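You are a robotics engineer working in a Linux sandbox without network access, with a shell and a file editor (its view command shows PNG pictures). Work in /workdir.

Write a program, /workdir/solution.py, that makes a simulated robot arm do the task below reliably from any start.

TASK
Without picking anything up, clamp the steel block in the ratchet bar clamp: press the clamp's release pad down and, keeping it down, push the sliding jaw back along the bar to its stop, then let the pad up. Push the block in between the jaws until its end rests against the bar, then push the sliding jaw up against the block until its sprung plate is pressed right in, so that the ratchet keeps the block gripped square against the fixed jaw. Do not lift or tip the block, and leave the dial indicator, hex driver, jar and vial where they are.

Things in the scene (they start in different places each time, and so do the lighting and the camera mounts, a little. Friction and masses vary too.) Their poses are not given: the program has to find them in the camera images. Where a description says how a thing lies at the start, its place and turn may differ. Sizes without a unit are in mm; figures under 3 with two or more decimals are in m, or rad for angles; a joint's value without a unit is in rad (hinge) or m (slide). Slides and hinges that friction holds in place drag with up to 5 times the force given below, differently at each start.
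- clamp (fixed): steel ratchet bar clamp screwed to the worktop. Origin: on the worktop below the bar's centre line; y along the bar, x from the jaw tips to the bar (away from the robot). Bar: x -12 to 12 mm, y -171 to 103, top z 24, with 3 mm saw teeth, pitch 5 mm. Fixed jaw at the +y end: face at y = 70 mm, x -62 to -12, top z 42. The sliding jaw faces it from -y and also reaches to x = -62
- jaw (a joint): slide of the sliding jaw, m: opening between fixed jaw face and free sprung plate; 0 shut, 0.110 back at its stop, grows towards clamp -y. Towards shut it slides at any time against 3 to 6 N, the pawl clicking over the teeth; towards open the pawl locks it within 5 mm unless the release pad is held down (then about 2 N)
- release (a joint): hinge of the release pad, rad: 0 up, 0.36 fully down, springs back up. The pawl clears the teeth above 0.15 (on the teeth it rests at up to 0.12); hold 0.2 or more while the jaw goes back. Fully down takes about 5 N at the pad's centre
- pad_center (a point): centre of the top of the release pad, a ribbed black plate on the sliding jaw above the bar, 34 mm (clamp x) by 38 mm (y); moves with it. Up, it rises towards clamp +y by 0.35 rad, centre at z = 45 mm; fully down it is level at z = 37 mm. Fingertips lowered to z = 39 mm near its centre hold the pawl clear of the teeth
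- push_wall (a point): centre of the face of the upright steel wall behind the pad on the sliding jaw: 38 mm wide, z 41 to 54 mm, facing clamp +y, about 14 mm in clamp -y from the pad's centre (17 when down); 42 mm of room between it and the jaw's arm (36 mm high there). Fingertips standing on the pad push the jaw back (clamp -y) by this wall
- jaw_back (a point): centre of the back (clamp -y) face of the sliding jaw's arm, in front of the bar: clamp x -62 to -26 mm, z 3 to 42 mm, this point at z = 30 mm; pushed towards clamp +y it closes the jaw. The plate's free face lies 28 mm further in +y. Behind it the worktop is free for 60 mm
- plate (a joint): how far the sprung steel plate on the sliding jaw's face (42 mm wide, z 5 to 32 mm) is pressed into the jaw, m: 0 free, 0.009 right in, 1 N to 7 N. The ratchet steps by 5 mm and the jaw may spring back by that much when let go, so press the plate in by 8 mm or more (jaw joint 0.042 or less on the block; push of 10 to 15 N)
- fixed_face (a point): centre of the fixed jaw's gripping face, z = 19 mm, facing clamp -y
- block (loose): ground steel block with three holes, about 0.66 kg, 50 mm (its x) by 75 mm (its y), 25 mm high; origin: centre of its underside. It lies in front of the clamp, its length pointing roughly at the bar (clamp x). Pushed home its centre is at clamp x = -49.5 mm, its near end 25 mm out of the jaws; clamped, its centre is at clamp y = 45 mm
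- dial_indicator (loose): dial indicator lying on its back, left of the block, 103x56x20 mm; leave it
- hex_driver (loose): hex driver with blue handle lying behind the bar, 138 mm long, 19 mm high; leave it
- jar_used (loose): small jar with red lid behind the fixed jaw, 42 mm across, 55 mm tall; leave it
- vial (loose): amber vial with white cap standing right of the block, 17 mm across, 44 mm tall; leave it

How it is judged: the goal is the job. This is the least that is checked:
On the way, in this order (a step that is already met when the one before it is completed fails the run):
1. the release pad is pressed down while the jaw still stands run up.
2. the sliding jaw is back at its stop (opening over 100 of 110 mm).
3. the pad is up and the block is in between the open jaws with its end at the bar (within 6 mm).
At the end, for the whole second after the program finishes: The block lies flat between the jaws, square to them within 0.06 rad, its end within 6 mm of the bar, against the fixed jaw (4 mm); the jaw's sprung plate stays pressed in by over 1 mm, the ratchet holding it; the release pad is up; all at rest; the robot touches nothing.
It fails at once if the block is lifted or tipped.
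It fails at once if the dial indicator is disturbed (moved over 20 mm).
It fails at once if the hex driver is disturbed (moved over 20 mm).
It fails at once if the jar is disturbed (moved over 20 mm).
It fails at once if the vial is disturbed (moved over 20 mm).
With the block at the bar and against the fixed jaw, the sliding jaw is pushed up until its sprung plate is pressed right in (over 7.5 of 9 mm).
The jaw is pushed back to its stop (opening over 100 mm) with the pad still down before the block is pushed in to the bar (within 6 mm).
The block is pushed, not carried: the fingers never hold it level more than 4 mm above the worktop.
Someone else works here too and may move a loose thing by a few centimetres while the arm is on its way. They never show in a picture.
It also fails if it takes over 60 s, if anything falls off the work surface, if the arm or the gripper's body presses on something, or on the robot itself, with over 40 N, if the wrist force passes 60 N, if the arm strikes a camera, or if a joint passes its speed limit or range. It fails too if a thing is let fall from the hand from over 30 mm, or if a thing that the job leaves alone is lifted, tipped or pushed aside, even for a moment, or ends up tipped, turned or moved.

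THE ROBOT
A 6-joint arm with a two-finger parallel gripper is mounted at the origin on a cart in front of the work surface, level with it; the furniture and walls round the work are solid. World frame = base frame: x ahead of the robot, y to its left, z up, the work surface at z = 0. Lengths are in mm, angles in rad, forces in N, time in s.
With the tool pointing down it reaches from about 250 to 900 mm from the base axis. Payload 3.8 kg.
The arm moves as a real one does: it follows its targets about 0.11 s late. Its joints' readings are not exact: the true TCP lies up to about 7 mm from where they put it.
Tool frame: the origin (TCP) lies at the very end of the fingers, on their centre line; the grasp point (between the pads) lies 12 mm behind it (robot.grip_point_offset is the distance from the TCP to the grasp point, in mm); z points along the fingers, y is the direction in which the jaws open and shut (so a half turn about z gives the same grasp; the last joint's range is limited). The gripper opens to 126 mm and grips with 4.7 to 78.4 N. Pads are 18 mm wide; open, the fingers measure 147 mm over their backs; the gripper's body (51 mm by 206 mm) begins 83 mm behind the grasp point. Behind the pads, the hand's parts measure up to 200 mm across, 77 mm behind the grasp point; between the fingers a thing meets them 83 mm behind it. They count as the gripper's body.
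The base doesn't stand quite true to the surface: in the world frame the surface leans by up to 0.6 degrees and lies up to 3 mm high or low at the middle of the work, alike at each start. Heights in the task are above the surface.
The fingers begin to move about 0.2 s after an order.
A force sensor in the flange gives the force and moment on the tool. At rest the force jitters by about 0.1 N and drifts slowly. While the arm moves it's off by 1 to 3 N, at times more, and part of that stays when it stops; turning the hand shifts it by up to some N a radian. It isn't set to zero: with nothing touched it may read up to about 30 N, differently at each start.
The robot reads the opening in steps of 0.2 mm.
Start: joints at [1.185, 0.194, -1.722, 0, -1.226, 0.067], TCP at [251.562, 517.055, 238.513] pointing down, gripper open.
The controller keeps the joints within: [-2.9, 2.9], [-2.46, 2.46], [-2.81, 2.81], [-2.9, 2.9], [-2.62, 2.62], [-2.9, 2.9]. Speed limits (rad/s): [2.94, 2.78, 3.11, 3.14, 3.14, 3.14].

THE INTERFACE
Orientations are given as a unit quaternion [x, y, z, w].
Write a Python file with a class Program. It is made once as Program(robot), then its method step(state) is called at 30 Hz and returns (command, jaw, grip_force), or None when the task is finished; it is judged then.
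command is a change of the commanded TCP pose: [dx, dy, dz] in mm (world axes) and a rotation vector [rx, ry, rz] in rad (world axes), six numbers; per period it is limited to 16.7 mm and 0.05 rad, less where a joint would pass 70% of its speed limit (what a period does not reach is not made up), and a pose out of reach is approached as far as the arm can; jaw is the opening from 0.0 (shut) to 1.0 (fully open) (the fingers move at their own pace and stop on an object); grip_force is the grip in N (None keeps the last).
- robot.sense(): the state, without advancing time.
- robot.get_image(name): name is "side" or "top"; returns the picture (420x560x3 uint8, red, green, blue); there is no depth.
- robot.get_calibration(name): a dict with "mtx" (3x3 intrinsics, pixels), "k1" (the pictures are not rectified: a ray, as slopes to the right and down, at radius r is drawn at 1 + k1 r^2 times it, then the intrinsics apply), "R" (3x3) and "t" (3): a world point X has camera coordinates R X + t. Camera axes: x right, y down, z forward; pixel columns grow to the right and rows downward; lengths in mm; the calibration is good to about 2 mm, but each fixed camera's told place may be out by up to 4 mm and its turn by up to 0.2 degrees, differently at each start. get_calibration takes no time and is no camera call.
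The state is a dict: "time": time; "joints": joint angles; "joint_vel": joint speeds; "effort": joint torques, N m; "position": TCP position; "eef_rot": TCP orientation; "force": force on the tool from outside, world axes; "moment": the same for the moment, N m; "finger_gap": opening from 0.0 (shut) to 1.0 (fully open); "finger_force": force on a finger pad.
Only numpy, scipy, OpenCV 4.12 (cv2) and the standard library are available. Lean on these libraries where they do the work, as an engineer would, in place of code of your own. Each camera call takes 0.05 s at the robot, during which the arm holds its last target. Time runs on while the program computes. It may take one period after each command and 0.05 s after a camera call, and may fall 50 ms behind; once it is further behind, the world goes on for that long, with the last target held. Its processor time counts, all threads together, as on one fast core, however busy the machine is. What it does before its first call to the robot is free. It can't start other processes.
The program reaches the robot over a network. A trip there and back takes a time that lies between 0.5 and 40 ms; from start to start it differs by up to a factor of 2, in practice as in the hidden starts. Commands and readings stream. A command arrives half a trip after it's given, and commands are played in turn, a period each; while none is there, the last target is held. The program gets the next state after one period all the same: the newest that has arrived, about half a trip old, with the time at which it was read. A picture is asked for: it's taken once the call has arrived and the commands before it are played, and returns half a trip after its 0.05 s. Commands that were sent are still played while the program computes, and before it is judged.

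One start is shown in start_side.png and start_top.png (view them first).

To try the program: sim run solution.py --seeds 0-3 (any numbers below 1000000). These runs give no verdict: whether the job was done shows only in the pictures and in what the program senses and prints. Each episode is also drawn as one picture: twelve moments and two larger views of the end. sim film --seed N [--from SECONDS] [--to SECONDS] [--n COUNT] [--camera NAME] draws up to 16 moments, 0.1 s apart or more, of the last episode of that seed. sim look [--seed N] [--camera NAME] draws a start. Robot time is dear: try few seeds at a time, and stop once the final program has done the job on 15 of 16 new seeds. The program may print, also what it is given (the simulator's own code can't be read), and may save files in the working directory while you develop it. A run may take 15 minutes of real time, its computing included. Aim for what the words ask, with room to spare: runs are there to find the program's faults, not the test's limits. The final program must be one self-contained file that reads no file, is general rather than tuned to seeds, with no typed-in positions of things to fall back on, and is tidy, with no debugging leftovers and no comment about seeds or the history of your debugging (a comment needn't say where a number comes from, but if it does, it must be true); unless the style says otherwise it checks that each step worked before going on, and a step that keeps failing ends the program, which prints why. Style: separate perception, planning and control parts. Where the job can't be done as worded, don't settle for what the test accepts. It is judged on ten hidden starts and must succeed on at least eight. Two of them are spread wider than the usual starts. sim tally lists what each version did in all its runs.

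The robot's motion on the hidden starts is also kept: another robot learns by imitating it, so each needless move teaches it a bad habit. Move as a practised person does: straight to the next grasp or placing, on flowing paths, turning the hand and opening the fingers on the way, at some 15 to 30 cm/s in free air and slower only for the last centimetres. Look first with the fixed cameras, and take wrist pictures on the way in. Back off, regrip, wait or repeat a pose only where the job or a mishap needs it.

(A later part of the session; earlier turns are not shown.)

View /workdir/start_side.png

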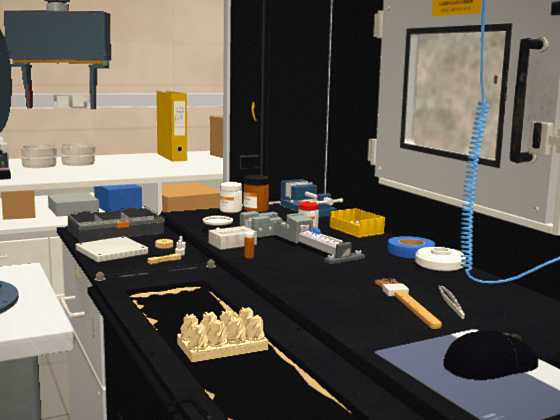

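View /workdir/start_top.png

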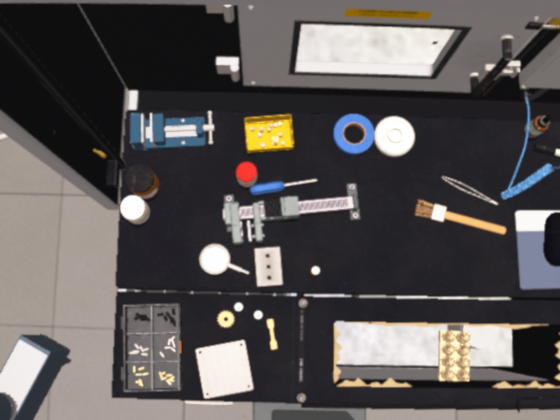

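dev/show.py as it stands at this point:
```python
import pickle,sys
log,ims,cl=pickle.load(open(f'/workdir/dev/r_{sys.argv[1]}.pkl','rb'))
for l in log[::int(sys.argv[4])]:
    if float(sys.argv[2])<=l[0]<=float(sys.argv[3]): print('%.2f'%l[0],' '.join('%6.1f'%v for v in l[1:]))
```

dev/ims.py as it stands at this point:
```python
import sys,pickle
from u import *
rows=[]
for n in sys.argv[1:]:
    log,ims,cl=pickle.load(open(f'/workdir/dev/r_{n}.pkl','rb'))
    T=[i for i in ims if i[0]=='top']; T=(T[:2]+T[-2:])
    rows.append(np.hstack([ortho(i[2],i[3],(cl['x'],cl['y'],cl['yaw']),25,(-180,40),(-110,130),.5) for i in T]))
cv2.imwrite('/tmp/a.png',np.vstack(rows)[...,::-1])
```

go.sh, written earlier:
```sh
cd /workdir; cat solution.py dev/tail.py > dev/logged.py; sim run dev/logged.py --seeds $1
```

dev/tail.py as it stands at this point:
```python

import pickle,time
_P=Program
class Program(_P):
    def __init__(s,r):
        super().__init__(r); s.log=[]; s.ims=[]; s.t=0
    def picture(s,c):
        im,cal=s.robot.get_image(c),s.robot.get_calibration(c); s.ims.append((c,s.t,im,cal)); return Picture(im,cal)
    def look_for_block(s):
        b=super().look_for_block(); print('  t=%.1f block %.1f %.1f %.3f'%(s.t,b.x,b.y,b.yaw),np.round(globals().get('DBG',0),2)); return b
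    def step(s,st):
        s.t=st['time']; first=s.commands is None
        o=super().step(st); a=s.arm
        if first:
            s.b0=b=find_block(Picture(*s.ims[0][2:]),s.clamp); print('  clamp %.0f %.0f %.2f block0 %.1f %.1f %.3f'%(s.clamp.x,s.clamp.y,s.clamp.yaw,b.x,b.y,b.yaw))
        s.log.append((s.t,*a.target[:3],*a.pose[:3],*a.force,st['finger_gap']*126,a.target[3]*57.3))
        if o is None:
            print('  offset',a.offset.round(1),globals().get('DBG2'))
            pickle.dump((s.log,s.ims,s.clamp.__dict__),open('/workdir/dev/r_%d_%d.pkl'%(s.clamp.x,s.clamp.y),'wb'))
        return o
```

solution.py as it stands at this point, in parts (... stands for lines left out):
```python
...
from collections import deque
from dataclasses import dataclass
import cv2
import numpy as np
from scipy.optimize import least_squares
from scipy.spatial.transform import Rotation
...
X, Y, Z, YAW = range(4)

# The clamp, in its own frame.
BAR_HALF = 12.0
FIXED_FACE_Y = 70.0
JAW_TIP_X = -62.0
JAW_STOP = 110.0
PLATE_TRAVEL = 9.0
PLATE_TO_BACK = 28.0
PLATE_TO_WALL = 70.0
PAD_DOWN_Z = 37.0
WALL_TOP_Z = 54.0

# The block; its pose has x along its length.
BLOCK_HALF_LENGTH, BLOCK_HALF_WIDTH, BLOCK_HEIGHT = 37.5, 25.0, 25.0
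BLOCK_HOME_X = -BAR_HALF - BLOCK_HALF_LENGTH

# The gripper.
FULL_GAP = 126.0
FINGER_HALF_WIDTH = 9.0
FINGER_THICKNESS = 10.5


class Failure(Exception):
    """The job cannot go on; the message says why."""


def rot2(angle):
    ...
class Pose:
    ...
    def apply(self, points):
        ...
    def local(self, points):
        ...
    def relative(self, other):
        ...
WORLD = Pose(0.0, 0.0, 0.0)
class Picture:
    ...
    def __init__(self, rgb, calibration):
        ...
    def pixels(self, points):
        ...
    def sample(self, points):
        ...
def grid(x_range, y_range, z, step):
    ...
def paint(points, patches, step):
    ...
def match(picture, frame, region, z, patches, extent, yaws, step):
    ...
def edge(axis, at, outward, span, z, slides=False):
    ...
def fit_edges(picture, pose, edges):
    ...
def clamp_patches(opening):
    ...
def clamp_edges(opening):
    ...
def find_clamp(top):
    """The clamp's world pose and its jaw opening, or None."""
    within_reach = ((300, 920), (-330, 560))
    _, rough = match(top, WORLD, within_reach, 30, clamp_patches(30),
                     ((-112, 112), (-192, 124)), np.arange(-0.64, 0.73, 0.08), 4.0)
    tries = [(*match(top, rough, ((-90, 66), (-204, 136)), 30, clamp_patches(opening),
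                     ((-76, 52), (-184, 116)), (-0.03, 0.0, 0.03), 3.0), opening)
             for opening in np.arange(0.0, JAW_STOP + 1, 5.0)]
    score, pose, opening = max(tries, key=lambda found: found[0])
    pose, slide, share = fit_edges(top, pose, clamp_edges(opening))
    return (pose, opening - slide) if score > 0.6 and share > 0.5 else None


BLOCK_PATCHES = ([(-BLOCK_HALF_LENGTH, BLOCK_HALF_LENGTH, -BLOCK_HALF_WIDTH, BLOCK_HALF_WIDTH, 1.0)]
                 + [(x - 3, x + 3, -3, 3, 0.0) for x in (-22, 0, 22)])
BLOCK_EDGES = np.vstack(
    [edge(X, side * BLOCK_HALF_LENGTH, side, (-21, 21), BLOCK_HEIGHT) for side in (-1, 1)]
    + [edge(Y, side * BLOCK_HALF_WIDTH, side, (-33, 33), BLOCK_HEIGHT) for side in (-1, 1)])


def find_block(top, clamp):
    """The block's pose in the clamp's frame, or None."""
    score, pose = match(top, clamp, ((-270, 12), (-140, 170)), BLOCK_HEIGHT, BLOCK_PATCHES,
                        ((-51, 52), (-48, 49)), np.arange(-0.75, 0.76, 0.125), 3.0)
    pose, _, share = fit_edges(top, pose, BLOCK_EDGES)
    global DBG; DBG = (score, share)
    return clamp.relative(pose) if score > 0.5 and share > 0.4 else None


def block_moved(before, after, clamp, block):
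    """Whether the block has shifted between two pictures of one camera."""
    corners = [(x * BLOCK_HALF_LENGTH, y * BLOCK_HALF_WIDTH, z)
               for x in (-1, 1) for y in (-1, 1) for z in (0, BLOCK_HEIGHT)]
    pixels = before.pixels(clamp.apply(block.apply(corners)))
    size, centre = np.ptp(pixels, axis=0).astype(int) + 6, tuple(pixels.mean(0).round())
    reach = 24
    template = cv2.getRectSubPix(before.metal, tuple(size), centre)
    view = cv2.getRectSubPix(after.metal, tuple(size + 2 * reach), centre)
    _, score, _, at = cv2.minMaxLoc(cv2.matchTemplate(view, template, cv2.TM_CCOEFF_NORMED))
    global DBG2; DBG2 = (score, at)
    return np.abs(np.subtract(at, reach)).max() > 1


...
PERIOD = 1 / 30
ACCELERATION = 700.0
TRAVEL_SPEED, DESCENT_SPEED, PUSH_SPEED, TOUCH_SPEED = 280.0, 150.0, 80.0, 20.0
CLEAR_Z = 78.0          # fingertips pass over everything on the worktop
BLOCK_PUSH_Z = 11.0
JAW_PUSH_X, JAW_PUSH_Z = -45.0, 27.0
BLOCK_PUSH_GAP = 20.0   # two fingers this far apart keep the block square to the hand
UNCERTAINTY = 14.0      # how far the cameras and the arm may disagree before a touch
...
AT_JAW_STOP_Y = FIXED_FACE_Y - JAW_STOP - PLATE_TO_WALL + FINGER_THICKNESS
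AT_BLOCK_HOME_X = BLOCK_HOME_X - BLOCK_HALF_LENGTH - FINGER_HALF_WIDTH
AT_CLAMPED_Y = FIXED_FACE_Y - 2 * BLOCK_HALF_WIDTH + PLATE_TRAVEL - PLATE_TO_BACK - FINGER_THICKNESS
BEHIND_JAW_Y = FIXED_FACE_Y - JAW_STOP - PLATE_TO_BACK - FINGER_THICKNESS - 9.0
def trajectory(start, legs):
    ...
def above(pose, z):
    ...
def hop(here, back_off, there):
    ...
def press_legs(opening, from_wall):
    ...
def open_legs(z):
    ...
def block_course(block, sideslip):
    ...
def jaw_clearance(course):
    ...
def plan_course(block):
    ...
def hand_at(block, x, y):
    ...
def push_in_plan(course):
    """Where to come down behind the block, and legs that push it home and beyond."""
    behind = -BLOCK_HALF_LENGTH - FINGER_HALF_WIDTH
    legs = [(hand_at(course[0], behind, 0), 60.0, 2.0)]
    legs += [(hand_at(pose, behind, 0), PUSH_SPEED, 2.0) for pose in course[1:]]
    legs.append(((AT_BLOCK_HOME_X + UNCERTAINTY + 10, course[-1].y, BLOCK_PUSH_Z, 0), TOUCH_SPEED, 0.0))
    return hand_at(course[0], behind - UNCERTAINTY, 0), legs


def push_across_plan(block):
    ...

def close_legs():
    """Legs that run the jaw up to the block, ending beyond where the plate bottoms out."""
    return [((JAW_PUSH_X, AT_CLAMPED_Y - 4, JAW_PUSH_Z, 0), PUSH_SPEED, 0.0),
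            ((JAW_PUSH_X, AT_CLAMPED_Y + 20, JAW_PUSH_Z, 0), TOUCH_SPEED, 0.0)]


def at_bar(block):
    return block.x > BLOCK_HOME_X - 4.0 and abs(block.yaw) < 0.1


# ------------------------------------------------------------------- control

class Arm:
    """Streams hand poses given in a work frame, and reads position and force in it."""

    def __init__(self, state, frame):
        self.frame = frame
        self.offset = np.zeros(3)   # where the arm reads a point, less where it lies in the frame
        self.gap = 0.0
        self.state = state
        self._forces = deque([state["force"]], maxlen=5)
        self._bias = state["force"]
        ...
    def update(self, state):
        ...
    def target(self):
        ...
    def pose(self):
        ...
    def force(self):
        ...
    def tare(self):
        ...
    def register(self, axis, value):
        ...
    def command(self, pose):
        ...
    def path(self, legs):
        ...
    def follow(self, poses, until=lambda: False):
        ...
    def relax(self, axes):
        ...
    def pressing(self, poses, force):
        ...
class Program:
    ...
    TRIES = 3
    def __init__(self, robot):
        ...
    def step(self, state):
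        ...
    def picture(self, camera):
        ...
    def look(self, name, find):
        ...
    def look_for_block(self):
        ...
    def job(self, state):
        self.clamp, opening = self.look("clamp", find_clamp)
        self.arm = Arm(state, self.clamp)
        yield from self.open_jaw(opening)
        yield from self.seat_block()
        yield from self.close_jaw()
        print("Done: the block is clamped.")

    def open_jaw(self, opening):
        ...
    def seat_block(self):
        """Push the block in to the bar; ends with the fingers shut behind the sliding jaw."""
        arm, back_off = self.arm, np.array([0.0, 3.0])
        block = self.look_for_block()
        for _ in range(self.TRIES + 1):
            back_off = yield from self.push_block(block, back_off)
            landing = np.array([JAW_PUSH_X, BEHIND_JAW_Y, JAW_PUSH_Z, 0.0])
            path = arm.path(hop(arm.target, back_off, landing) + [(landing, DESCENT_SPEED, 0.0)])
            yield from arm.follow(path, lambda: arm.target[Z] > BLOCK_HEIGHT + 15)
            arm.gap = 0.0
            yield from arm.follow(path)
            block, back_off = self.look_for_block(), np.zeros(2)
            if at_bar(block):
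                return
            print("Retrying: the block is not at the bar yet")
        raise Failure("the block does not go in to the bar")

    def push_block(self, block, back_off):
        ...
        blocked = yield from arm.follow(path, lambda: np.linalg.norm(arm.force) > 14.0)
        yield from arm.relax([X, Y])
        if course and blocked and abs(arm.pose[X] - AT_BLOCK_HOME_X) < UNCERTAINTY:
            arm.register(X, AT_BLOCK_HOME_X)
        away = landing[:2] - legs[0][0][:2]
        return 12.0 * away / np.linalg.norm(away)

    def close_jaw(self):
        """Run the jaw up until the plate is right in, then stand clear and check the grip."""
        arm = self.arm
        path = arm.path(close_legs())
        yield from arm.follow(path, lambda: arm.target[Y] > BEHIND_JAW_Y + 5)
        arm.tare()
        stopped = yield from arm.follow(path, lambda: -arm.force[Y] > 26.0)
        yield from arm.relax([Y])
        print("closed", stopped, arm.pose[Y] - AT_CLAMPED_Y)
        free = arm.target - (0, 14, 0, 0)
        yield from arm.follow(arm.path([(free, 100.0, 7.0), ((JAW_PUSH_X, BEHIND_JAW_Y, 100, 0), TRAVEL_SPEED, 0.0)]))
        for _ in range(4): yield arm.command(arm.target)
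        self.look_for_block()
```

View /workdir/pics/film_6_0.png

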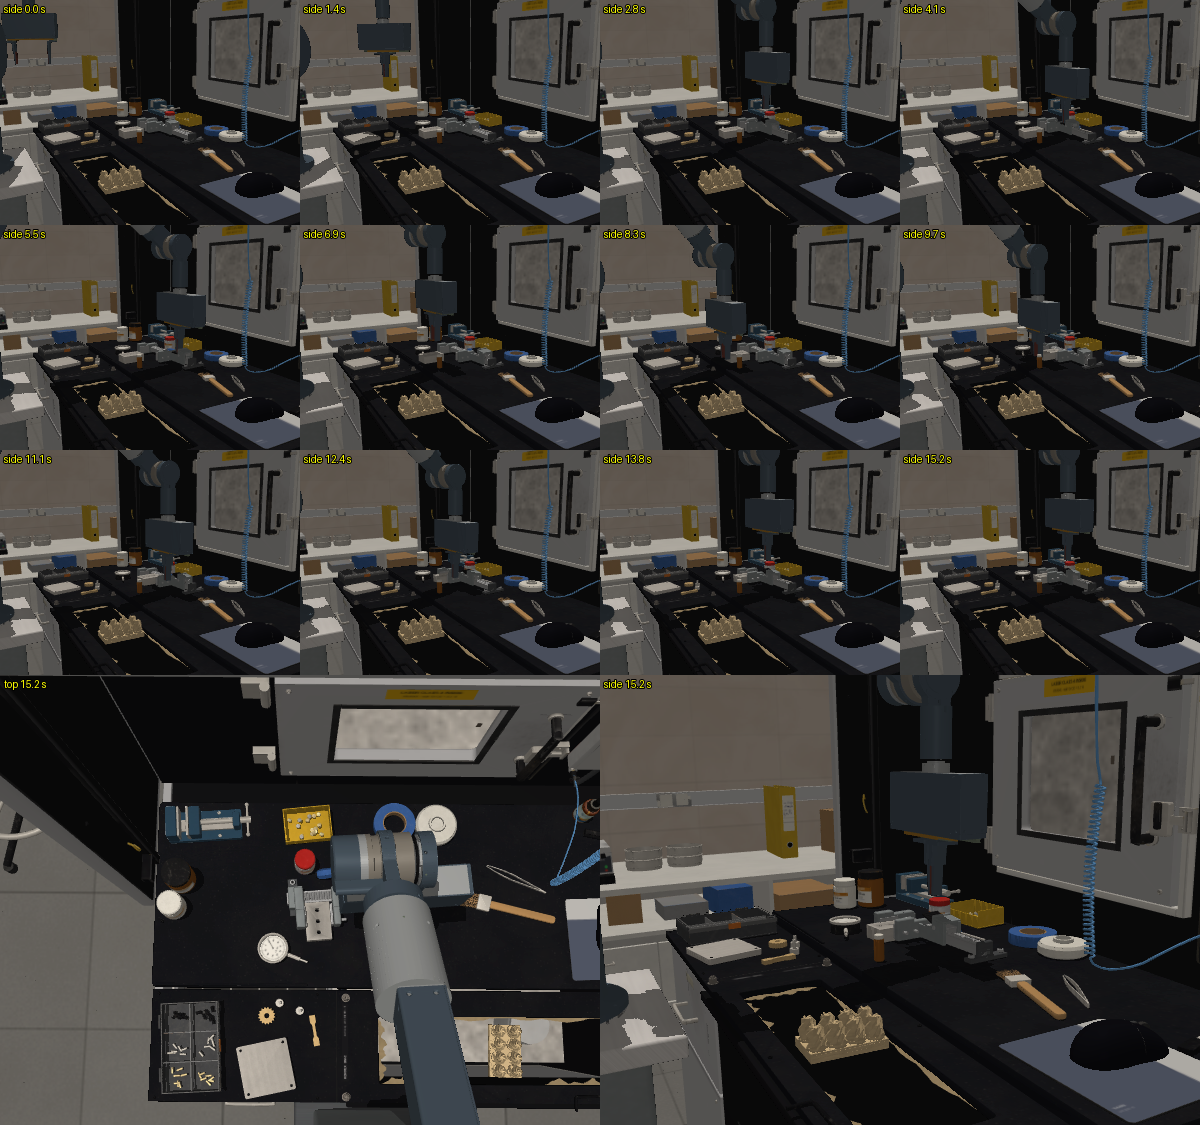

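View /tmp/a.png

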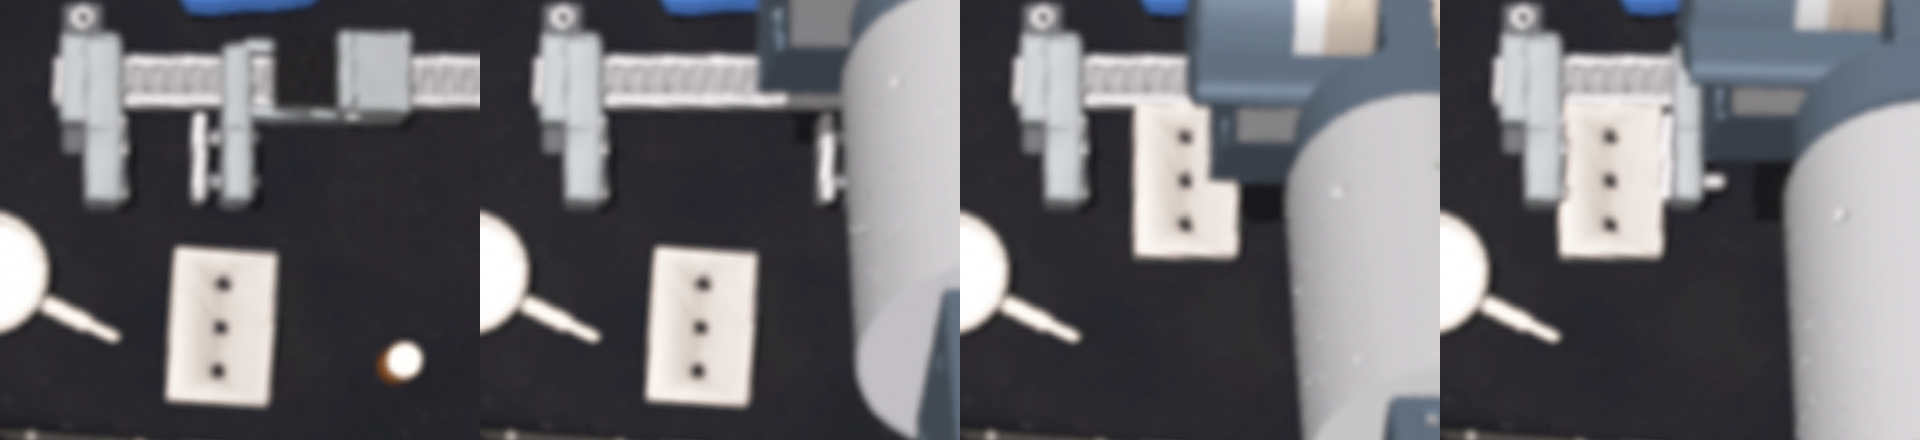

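```bash
cd /workdir; python3 - <<'E'
s=open('solution.py').read()
def rep(a,b):
    global s
    assert s.count(a)==1,a
    s=s.replace(a,b)
rep("FINGER_THICKNESS = 10.5\n","FINGER_THICKNESS = 8.0      # near the tip\n")
i=s.index("BLOCK_EDGES = np.vstack("); j=s.index("def block_moved")
s=s[:i]+'''

def block_edges(ends, span):
    return np.vstack([edge(X, end * BLOCK_HALF_LENGTH, end, (-21, 21), BLOCK_HEIGHT) for end in ends]
                     + [edge(Y, side * BLOCK_HALF_WIDTH, side, span, BLOCK_HEIGHT) for side in (-1, 1)])


def find_block(top, clamp):
    """The block's pose in the clamp's frame, or None."""
    score, pose = match(top, clamp, ((-270, 12), (-140, 170)), BLOCK_HEIGHT, BLOCK_PATCHES,
                        ((-51, 52), (-48, 49)), np.arange(-0.75, 0.76, 0.125), 3.0)
    pose, _, share = fit_edges(top, pose, block_edges((-1, 1), (-33, 33)))
    return clamp.relative(pose) if score > 0.55 and share > 0.5 else None


def find_block_in_jaws(top, clamp):
    """The same for a block between the jaws, from the end that stands out of them."""
    score, pose = match(top, clamp, ((-122, -54), (-60, 92)), BLOCK_HEIGHT, BLOCK_PATCHES,
                        ((-50, -15), (-36, 37)), (-0.12, -0.06, 0.0, 0.06, 0.12), 2.0)
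    pose, _, share = fit_edges(top, pose, block_edges((-1,), (-34, -16)))
    return clamp.relative(pose) if score > 0.7 and share > 0.6 else None


'''+s[j:]
rep("    global DBG2; DBG2 = (score, at)\n","")
rep("_, score, _, at = cv2.minMaxLoc(cv2.matchTemplate(view, template, cv2.TM_CCOEFF_NORMED))","at = cv2.minMaxLoc(cv2.matchTemplate(view, template, cv2.TM_CCOEFF_NORMED))[3]")
rep('''    return block.x > BLOCK_HOME_X - 4.0 and abs(block.yaw) < 0.1
''','''    return block is not None and block.x > BLOCK_HOME_X - 4.0 and abs(block.yaw) < 0.1


def gripped(block):
    return at_bar(block) and block.y > FIXED_FACE_Y - BLOCK_HALF_WIDTH - 4.0 and abs(block.yaw) < 0.06
''')
rep("np.array([0.0, 3.0])","np.array([0.0, 1.5])")
rep('''            block, back_off = self.look_for_block(), np.zeros(2)
            if at_bar(block):
                return
            print("Retrying: the block is not at the bar yet")
''','''            if at_bar(find_block_in_jaws(self.picture("top"), self.clamp)):
                return
            print("Retrying: the block is not at the bar yet")
            block, back_off = self.look_for_block(), np.zeros(2)
''')
rep("legs = [(hand_at(course[0], behind, 0), 60.0, 2.0)]","legs = [(hand_at(course[0], behind, 0), 50.0, 2.0)]")
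rep("((JAW_PUSH_X, AT_CLAMPED_Y - 4,","((JAW_PUSH_X, AT_CLAMPED_Y - 3,")
i=s.index("    def close_jaw")
s=s[:i]+'''    def close_jaw(self):
        """Run the jaw up until the plate is right in; ends with the fingers just off the jaw."""
        arm, drags = self.arm, []

        def run_up():
            drags.append(-arm.force[Y])
            return arm.pose[Y] > AT_CLAMPED_Y - PLATE_TRAVEL or drags[-1] > JAMMED_FORCE

        arm.tare()
        for _ in range(self.TRIES):
            path = arm.path(close_legs())
            yield from arm.follow(path, run_up)
            # The plate is right in when the force clearly passes the jaw's drag plus the spring.
            home_force = np.clip(np.median(drags[-15:]) + PLATE_FORCE + 5.0, 19.0, JAMMED_FORCE)
            stopped = yield from arm.follow(path, lambda: -arm.force[Y] > home_force)
            yield from arm.relax([Y])
            miss = arm.pose[Y] - AT_CLAMPED_Y
            if not stopped or miss > 10.0:
                raise Failure("the jaw closes without meeting the block")
            if miss > -4.0:
                return
            print("Retrying: the jaw stops short")
            yield from arm.follow(arm.path([(arm.target - (0, 10, 0, 0), PUSH_SPEED, 0.0)]))
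        raise Failure("the jaw jams before its plate is pressed in")

    def stand_clear(self):
        """Draw the hand back and up, and check the grip from above."""
        yield from self.arm.follow(self.arm.path(retreat_legs(self.arm.target)))
        block = self.look("block between the jaws", lambda top: find_block_in_jaws(top, self.clamp))
        if not gripped(block):
            raise Failure("the block is not square against the bar and the fixed jaw")
'''
rep('''        yield from self.close_jaw()
''','''        yield from self.close_jaw()
        yield from self.stand_clear()
''')
rep('''def at_bar(''','''def retreat_legs(here):
    return [(here - (0, 14, 0, 0), 100.0, 7.0), ((JAW_PUSH_X, BEHIND_JAW_Y, CLEAR_Z, 0), TRAVEL_SPEED, 0.0)]


def at_bar(''')
rep("PLATE_TRAVEL = 9.0\n","PLATE_TRAVEL = 9.0\nPLATE_FORCE = 7.0\n")
rep('''------- control

''','''------- control

JAMMED_FORCE = 36.0


''')
open('solution.py','w').write(s)
E
cat > dev/tail.py <<'E'

import pickle,time
_P=Program
def _wrap(f):
    def g(*a):
        b=f(*a); print('  ',f.__name__,'%.1f %.1f %.3f'%(b.x,b.y,b.yaw) if isinstance(b,Pose) else b,end=';'); return b
    return g
find_block,find_block_in_jaws,block_moved=map(_wrap,(find_block,find_block_in_jaws,block_moved))
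class Program(_P):
    def __init__(s,r):
        super().__init__(r); s.log=[]; s.ims=[]; s.t=0
    def picture(s,c):
        im,cal=s.robot.get_image(c),s.robot.get_calibration(c); s.ims.append((c,s.t,im,cal)); return Picture(im,cal)
    def stand_clear(s):
        print('  close miss %.1f'%(s.arm.pose[1]-AT_CLAMPED_Y),end=';'); yield from super().stand_clear()
    def step(s,st):
        s.t=st['time']; first=s.commands is None
        o=super().step(st); a=s.arm
        if first:
            print('  clamp %d_%d %.2f'%(s.clamp.x,s.clamp.y,s.clamp.yaw),end=''); find_block(Picture(*s.ims[0][2:]),s.clamp)
        s.log.append((s.t,*a.target[:3],*a.pose[:3],*a.force,st['finger_gap']*126,a.target[3]*57.3))
        if o is None:
            L=np.array(s.log); F=np.linalg.norm(L[:,7:10],axis=1); k=F.argmax()
            print('  offset',a.offset.round(1),'peak',L[k,0].round(1),L[k,7:10].round(),'min',L[:,7:10].min(0).round(),'max',L[:,7:10].max(0).round())
            pickle.dump((s.log,s.ims,s.clamp.__dict__),open('/workdir/dev/r_%d_%d.pkl'%(s.clamp.x,s.clamp.y),'wb'))
        return o
E
sh dev/go.sh 1-5
```

```text
seed 1: ran (12.68 s, 0.12 s of it while the program computed)
  peaks (forces smoothed over 0.04 s; joint_speed as a share of its limit): {'wrist_N': 42.41, 'joint_speed': 0.16}
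  printed:
      clamp 615_246 -0.01   find_block -116.6 20.2 0.125;   find_block -116.9 20.0 0.127;   block_moved False;   find_block_in_jaws None;Retrying: the block is not at the bar yet
       find_block None;   find_block None;   find_block None;Stopped: the top camera does not show the block
      offset [ 8.1 -1.7  1.1] peak 5.5 [-2. 36. 24.] min [-20.  -6.  -3.] max [ 9. 36. 26.]
seed 2: ran (15.05 s, 0.11 s of it while the program computed)
  peaks (forces smoothed over 0.04 s; joint_speed as a share of its limit): {'wrist_N': 52.44, 'joint_speed': 0.19}
  printed:
      clamp 629_41 -0.02   find_block -117.3 19.5 -0.135;   find_block -117.3 19.6 -0.135;   block_moved False;   find_block_in_jaws -50.0 17.0 -0.002;  close miss 0.2;   find_block_in_jaws -49.8 45.0 -0.001;Done: the block is clamped.
      offset [ 2.6 -0.5  0.8] peak 6.0 [ 0. 45. 33.] min [-16. -26.  -4.] max [13. 45. 42.]
seed 3: ran (14.48 s, 0.1 s of it while the program computed)
  peaks (forces smoothed over 0.04 s; joint_speed as a share of its limit): {'wrist_N': 31.25, 'joint_speed': 0.21}
  printed:
      clamp 616_101 0.16   find_block -123.8 14.0 -0.102;   find_block -123.9 14.1 -0.105;   block_moved False;   find_block_in_jaws -50.6 11.1 -0.041;  close miss 0.4;   find_block_in_jaws -50.1 45.2 0.000;Done: the block is clamped.
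      offset [6.5 3.8 1. ] peak 12.4 [  3. -32.  -3.] min [-15. -32.  -4.] max [ 7. 27. 27.]
seed 4: stopped at 5.58 s: the force at the wrist passed 60 N (5.58 s, 0.09 s of it while the program computed)
  peaks (forces smoothed over 0.04 s; joint_speed as a share of its limit): {'wrist_N': 60.17, 'joint_speed': 0.17}
  printed:
      clamp 612_132 0.10   find_block -117.9 24.0 -0.031;
seed 5: stopped at 5.67 s: the force at the wrist passed 60 N (5.67 s, 0.12 s of it while the program computed)
  peaks (forces smoothed over 0.04 s; joint_speed as a share of its limit): {'wrist_N': 60.21, 'joint_speed': 0.17}
  printed:
      clamp 619_122 0.05   find_block -123.9 12.8 -0.134;
seed 1 drawn, picture: /workdir/pics/film_11_1.png
seed 2 drawn, picture: /workdir/pics/film_11_2.png
seed 3 drawn, picture: /workdir/pics/film_11_3.png
seed 4 drawn, picture: /workdir/pics/film_11_4.png
seed 5 drawn, picture: /workdir/pics/film_11_5.png
5 run
```

```bash
cd /workdir/dev; python3 show.py 629_41 3.5 6.7 1; echo; python3 show.py 615_246 3.4 6.0 2; python3 ims.py 615_246 629_41 616_101
```

View /tmp/a.png

```text
3.50    0.0    0.4   43.4    1.1    0.7   48.6   -0.1    1.4    2.7    0.4    0.0
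3.53    0.0    0.4   42.8    1.0    0.7   47.4    0.9    1.6    2.6    0.4    0.0
3.57    0.0    0.4   42.2    1.0    0.6   46.5    0.1    2.0    2.9    0.4    0.0
3.60    0.0    0.4   41.6    0.9    0.7   45.7    0.1    1.8    3.3    0.4    0.0
3.63    0.0    0.4   41.0    0.9    0.6   45.0    0.1    2.0    3.3    0.4    0.0
3.67    0.0    0.4   40.4    0.8    0.6   44.4    0.1    1.7    3.6    0.4    0.0
3.70    0.0    0.4   39.8    0.8    0.6   43.8   -0.1    2.1    3.6    0.4    0.0
3.73    0.0    0.4   39.2    0.8    0.6   43.2   -0.2    2.2    3.6    0.4    0.0
3.77    0.0    0.4   38.6    0.8    0.6   42.6   -0.6    3.0    3.7    0.4    0.0
3.80    0.0    0.4   38.0    0.8    0.6   42.0    0.0    3.2    4.4    0.4    0.0
3.83    0.0    0.4   37.4    0.8    0.6   41.4   -0.4    3.3    4.3    0.4    0.0
3.87    0.0    0.4   36.8    0.8    0.6   40.8   -0.0    3.2    4.5    0.4    0.0
3.90    0.0    0.4   36.2    0.8    0.6   40.2   -0.1    3.7    4.4    0.4    0.0
3.93    0.0    0.4   35.6    0.8    0.7   39.5    0.4    4.0    4.5    0.4    0.0
3.97    0.0    0.4   35.0    0.7    0.6   38.9    0.2    4.0    4.5    0.4    0.0
4.00    0.0    0.4   34.4    0.8    0.7   38.3   -0.1    5.7    8.4    0.4    0.0
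4.03    0.0    0.4   38.0    0.8    0.7   38.0   -2.3    6.0   19.4    0.4    0.0
4.07    0.0   -0.2   37.7    0.8    0.7   37.0   -2.3    6.6   26.7    0.4    0.0
4.10   -0.0   -1.2   38.2    0.8    0.7   36.9   -2.6    6.5   29.0    0.4    0.0
4.13    0.0   -3.1   38.2    0.8    0.7   36.9   -2.8    6.6   29.0    0.4    0.0
4.17    0.0   -5.8   38.2    0.8    0.7   36.9   -3.0    6.3   28.4    0.4    0.0
4.20    0.0   -9.1   38.2    0.8    0.7   37.0   -2.8    6.5   28.9    0.4    0.0
4.23    0.0  -12.4   38.2    0.8    0.7   37.0   -3.1    6.6   29.0    0.4    0.0
4.27   -0.0  -15.8   38.2    0.8    0.4   36.9   -3.0    8.2   28.9    0.4    0.0
4.30    0.0  -19.1   38.2    0.8   -0.7   36.9   -4.6    8.5   29.4    0.4    0.0
4.33    0.0  -22.4   38.2    0.9   -2.6   36.9   -6.6    8.5   30.3    0.4    0.0
4.37   -0.0  -25.8   38.2    1.0   -5.2   36.9  -11.2    8.4   31.9    0.4    0.0
4.40    0.0  -29.1   38.1    1.0   -8.2   36.8  -12.1    8.0   34.7    0.4    0.0
4.43   -0.0  -32.4   38.1    1.1  -11.4   36.7  -11.7    7.8   38.9    0.4    0.0
4.47    0.0  -35.8   38.1    1.1  -14.8   36.6  -12.2    8.8   42.2    0.4    0.0
4.50    0.0  -39.1   38.1    1.1  -18.3   36.6  -13.6    8.9   42.0    0.4    0.0
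4.53   -0.0  -42.4   38.1    1.1  -21.7   36.7  -13.5    7.8   39.6    0.4    0.0
4.57    0.0  -45.8   38.1    1.1  -25.2   36.7  -10.6    8.2   37.9    0.4    0.0
4.60    0.0  -49.1   38.1    1.1  -28.6   36.7  -10.2    7.6   38.1    0.4    0.0
4.63   -0.0  -52.4   38.1    1.1  -32.0   36.7  -10.2    7.5   38.2    0.4    0.0
4.67    0.0  -55.8   38.1    1.1  -35.3   36.7   -9.6    7.8   38.2    0.4    0.0
4.70   -0.0  -59.1   38.1    1.1  -38.7   36.7  -10.1    7.0   38.3    0.4    0.0
4.73    0.0  -62.4   38.1    1.1  -42.0   36.7   -9.2    7.4   38.7    0.4    0.0
4.77    0.0  -65.8   38.1    1.1  -45.4   36.7   -9.7    8.1   37.9    0.4    0.0
4.80   -0.0  -69.1   38.1    1.2  -48.7   36.7  -10.0    8.2   37.7    0.4    0.0
4.83    0.0  -72.4   38.1    1.2  -52.1   36.7   -9.8    8.3   38.2    0.4    0.0
4.87    0.0  -75.8   38.0    1.2  -55.4   36.7  -10.1    7.7   37.9    0.4    0.0
4.90   -0.0  -79.1   38.0    1.2  -58.8   36.7   -9.9    7.4   37.5    0.4    0.0
4.93    0.0  -82.4   38.0    1.2  -62.1   36.7   -9.7    7.6   36.9    0.4    0.0
4.97   -0.0  -85.8   38.0    1.1  -65.5   36.7   -8.9    7.2   36.6    0.4    0.0
5.00    0.0  -89.1   38.0    1.1  -68.8   36.7   -7.3    7.5   34.4    0.4    0.0
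5.03    0.0  -92.4   38.0    1.1  -72.2   36.7   -6.0    7.8   34.3    0.4    0.0
5.07   -0.0  -95.0   38.0    1.0  -75.5   36.7   -3.6    7.5   33.8    0.4    0.0
5.10    0.0  -96.8   38.0    1.0  -78.8   36.8   -0.4    6.9   32.4    0.4    0.0
5.13    0.0  -97.9   38.0    0.9  -82.1   36.8    0.8    6.7   32.0    0.4    0.0
5.17    0.0  -98.6   38.0    0.9  -85.2   36.8    3.2    6.6   30.8    0.4    0.0
5.20    0.0  -99.3   38.0    0.8  -88.0   36.9    6.2    6.8   29.2    0.4    0.0
5.23    0.0  -99.9   38.0    0.7  -89.9   36.9    6.7   27.0   31.4    0.4    0.0
5.27    0.0 -100.6   38.0    0.6  -90.6   36.8    5.7   34.4   34.6    0.4    0.0
5.30    0.0 -101.3   38.0    0.6  -90.7   36.8    5.1   30.9   35.3    0.4    0.0
5.33    0.0 -101.9   38.0    0.6  -90.8   36.8    3.4   31.8   34.6    0.4    0.0
5.37    0.0 -102.6   38.0    0.6  -91.0   36.8    2.0   34.8   34.4    0.4    0.0
5.40    0.0 -103.3   38.0    0.6  -91.3   36.8    2.0   35.5   34.7    0.4    0.0
5.43    0.0 -103.9   38.0    0.5  -91.8   36.9    1.5   32.5   35.7    0.4    0.0
5.47    0.0 -104.6   38.0    0.5  -92.2   36.8    1.5   33.0   36.0    0.4    0.0
5.50    0.0 -105.3   38.0    0.5  -92.7   36.9    0.7   34.6   36.3    0.4    0.0
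5.53    0.0 -105.9   38.0    0.5  -93.3   36.9    0.8   34.8   37.3    0.4    0.0
5.57    0.0 -106.6   38.0    0.4  -93.7   36.9    0.9   35.4   37.9    0.4    0.0
5.60   -0.0 -107.3   38.0    0.4  -94.2   36.9    1.0   36.3   38.8    0.4    0.0
5.63   -0.0 -107.9   38.0    0.4  -94.7   36.9   -0.6   35.3   37.5    0.4    0.0
5.67   -0.0 -108.6   38.0    0.4  -95.4   36.9   -0.8   35.1   36.0    0.4    0.0
5.70   -0.0 -109.3   38.0    0.4  -96.1   37.0   -0.3   35.5   36.5    0.4    0.0
5.73   -0.0 -109.9   38.0    0.4  -96.8   37.0   -0.0   34.4   36.8    0.4    0.0
5.77   -0.0 -110.6   38.0    0.4  -97.5   37.0   -0.3   34.4   36.6    0.4    0.0
5.80   -0.0 -111.3   38.0    0.4  -98.2   37.1   -0.3   33.9   35.7    0.4    0.0
5.83   -0.0 -111.9   38.0    0.4  -98.9   37.1   -0.4   33.7   35.5    0.4    0.0
5.87   -0.0 -112.6   38.0    0.4  -99.7   37.1   -0.6   32.2   34.7    0.4    0.0
5.90   -0.0 -113.3   38.0    0.4 -100.4   37.1   -0.2   32.0   34.3    0.4    0.0
5.93   -0.0 -113.9   38.0    0.4 -101.1   37.2   -0.6   31.2   33.3    0.4    0.0
5.97   -0.0 -114.6   38.0    0.4 -101.9   37.2   -0.6   31.3   33.1    0.4    0.0
6.00   -0.0 -102.5   38.0    0.4 -102.5   37.2    0.2   38.7   31.7    0.4    0.0
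6.03   -0.0 -101.5   38.0    0.4 -102.0   37.2    0.1   44.9   32.8    0.4    0.0
6.19   -0.0 -100.7   38.2    0.5 -101.3   37.3   -3.3   -2.7   28.0    0.4    0.0
6.22   -0.0 -100.4   39.2    0.5 -101.3   37.3   -3.2   -2.6   27.6    0.4    0.0
6.26   -0.0 -100.4   41.0    0.5 -101.3   37.3   -2.9   -3.2   27.6    0.4    0.0
6.29   -0.0 -100.4   43.7    0.5 -101.3   37.3   -3.2   -5.0   27.4    0.4    0.0
6.33   -0.0 -100.4   47.1    0.5 -101.2   37.3   -3.0   -6.3   27.2    0.4    0.0
6.36   -0.0 -100.4   51.3    0.5 -101.2   37.3   -2.7   -6.2   25.8    0.4    0.0
6.39   -0.0 -100.4   56.2    0.4 -101.1   37.6    3.4   -5.3    9.9    0.4    0.0
6.42   -0.2 -100.3   61.8   -0.0 -101.0   38.4    4.2   -2.1    3.1    0.4   -0.0
6.46   -1.0  -99.7   66.9   -1.1 -100.9   40.0    3.6   -1.2    2.9    0.4   -0.0
6.49   -2.6  -98.6   70.8   -2.8 -100.8   42.5    2.4   -1.5    1.2    0.4   -0.1
6.53   -4.8  -97.0   73.9   -4.7 -100.6   45.9    1.5   -2.2   -1.2    0.4   -0.2
6.56   -7.8  -94.8   76.1   -6.5 -100.3   50.3    0.0   -0.5   -2.4    0.4   -0.3
6.59  -11.5  -92.1   77.5   -7.0  -99.6   55.7   -0.9   -0.8   -1.4    0.4   -0.5
6.62  -16.1  -88.8   78.0   -6.7  -98.6   61.6   -1.7   -1.5   -1.2    0.4   -0.7
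6.66  -21.3  -85.0   78.0   -5.6  -97.1   67.8   -0.8   -1.7   -0.8    0.4   -0.9
6.69  -27.1  -80.8   78.0   -5.1  -95.0   73.4    1.2   -0.3   -0.5    0.4   -1.2

3.44    0.0    3.6   34.8    1.0    4.0   38.9    0.2    3.2    4.8    0.4    0.0
3.51    0.0    3.0   37.5    1.1    4.0   37.0   -3.1    4.3   20.0    0.4    0.0
3.58    0.0    0.1   38.2    1.1    4.0   36.9   -2.9    4.3   24.2    0.4    0.0
3.64    0.0   -5.9   38.2    1.1    4.0   36.9   -2.8    4.7   24.3    0.4    0.0
3.71    0.0  -12.6   38.2    1.0    4.0   36.8   -0.8    8.2   25.6    0.4    0.0
3.77   -0.0  -19.3   38.2    0.9    1.7   36.8    2.3    8.7   24.2    0.4    0.0
3.84    0.0  -25.9   38.2    0.9   -3.5   36.9    3.1    8.0   23.4    0.4    0.0
3.91    0.0  -32.6   38.2    0.9  -10.1   36.9    2.9    7.3   23.3    0.4    0.0
3.98   -0.0  -39.3   38.1    1.0  -17.0   36.9    3.2    7.5   21.5    0.4    0.0
4.04    0.0  -45.9   38.1    1.0  -23.9   36.8    4.0    8.0   22.7    0.4    0.0
4.11    0.0  -52.6   38.1    1.0  -30.7   36.8    4.6    7.4   22.7    0.4    0.0
4.17   -0.0  -59.3   38.1    1.1  -37.4   36.8    4.1    7.1   23.2    0.4    0.0
4.24    0.0  -65.9   38.1    1.2  -44.1   36.8    4.0    7.0   22.7    0.4    0.0
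4.31    0.0  -72.6   38.1    1.2  -50.8   36.8    4.9    6.9   22.8    0.4    0.0
4.38   -0.0  -79.3   38.0    1.2  -57.5   36.8    4.4    7.1   24.1    0.4    0.0
4.44    0.0  -85.9   38.0    1.2  -64.2   36.7    3.8    6.7   23.7    0.4    0.0
4.51   -0.0  -92.5   38.0    1.3  -70.8   36.7    3.9    7.5   23.6    0.4    0.0
4.58   -0.0  -96.9   38.0    1.3  -77.5   36.7    4.8    7.0   24.1    0.4    0.0
4.64    0.0  -98.6   38.0    1.3  -84.1   36.7    4.9    6.3   23.6    0.4    0.0
4.71    0.0 -100.0   38.0    1.3  -89.3   36.7    5.0    5.0   22.5    0.4    0.0
4.78   -0.0 -101.3   38.0    1.3  -91.7   36.8    0.4   19.5   23.4    0.4    0.0
4.84    0.0 -102.6   38.0    1.3  -92.8   36.8    0.6   19.2   23.2    0.4    0.0
4.91    0.0 -104.0   38.0    1.3  -93.7   36.8   -0.1   19.8   24.0    0.4    0.0
4.97   -0.0 -105.3   38.0    1.3  -94.7   36.8   -0.2   19.7   24.5    0.4    0.0
5.04   -0.0 -106.6   38.0    1.3  -95.9   36.9   -0.5   20.5   24.6    0.4    0.0
5.11    0.0 -108.0   38.0    1.3  -97.1   36.9   -0.2   20.6   24.9    0.4    0.0
5.17    0.0 -109.3   38.0    1.3  -98.5   36.9   -0.5   20.6   25.0    0.4    0.0
5.24   -0.0 -110.6   38.0    1.3  -99.8   36.9   -0.4   21.4   24.7    0.4    0.0
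5.31    0.0 -112.0   38.0    1.3 -101.1   37.0   -0.7   21.0   25.3    0.4    0.0
5.38    0.0 -113.3   38.0    1.4 -102.4   37.0   -0.7   20.8   24.8    0.4    0.0
5.44   -0.0 -114.6   38.0    1.4 -103.7   37.0   -1.1   27.4   24.7    0.4    0.0
5.51    0.0 -103.7   38.0    1.4 -103.7   37.0   -2.2   33.7   24.9    0.4    0.0
5.71    0.0 -100.7   38.2    1.3 -101.5   37.1    5.9   -4.2   21.2    0.4    0.0
5.78    0.0 -100.5   41.0    1.3 -101.5   37.1    5.7   -3.2   21.4    0.4    0.0
5.84    0.0 -100.5   47.1    1.3 -101.5   37.1    6.2   -3.5   21.3    0.4    0.0
5.91    0.0 -100.5   56.2    1.2 -101.3   37.2    9.3   -5.5   15.4    0.4    0.0
5.97   -1.1  -99.8   66.9   -1.3 -101.7   38.9    3.8    1.8    1.6    0.4    0.0
```

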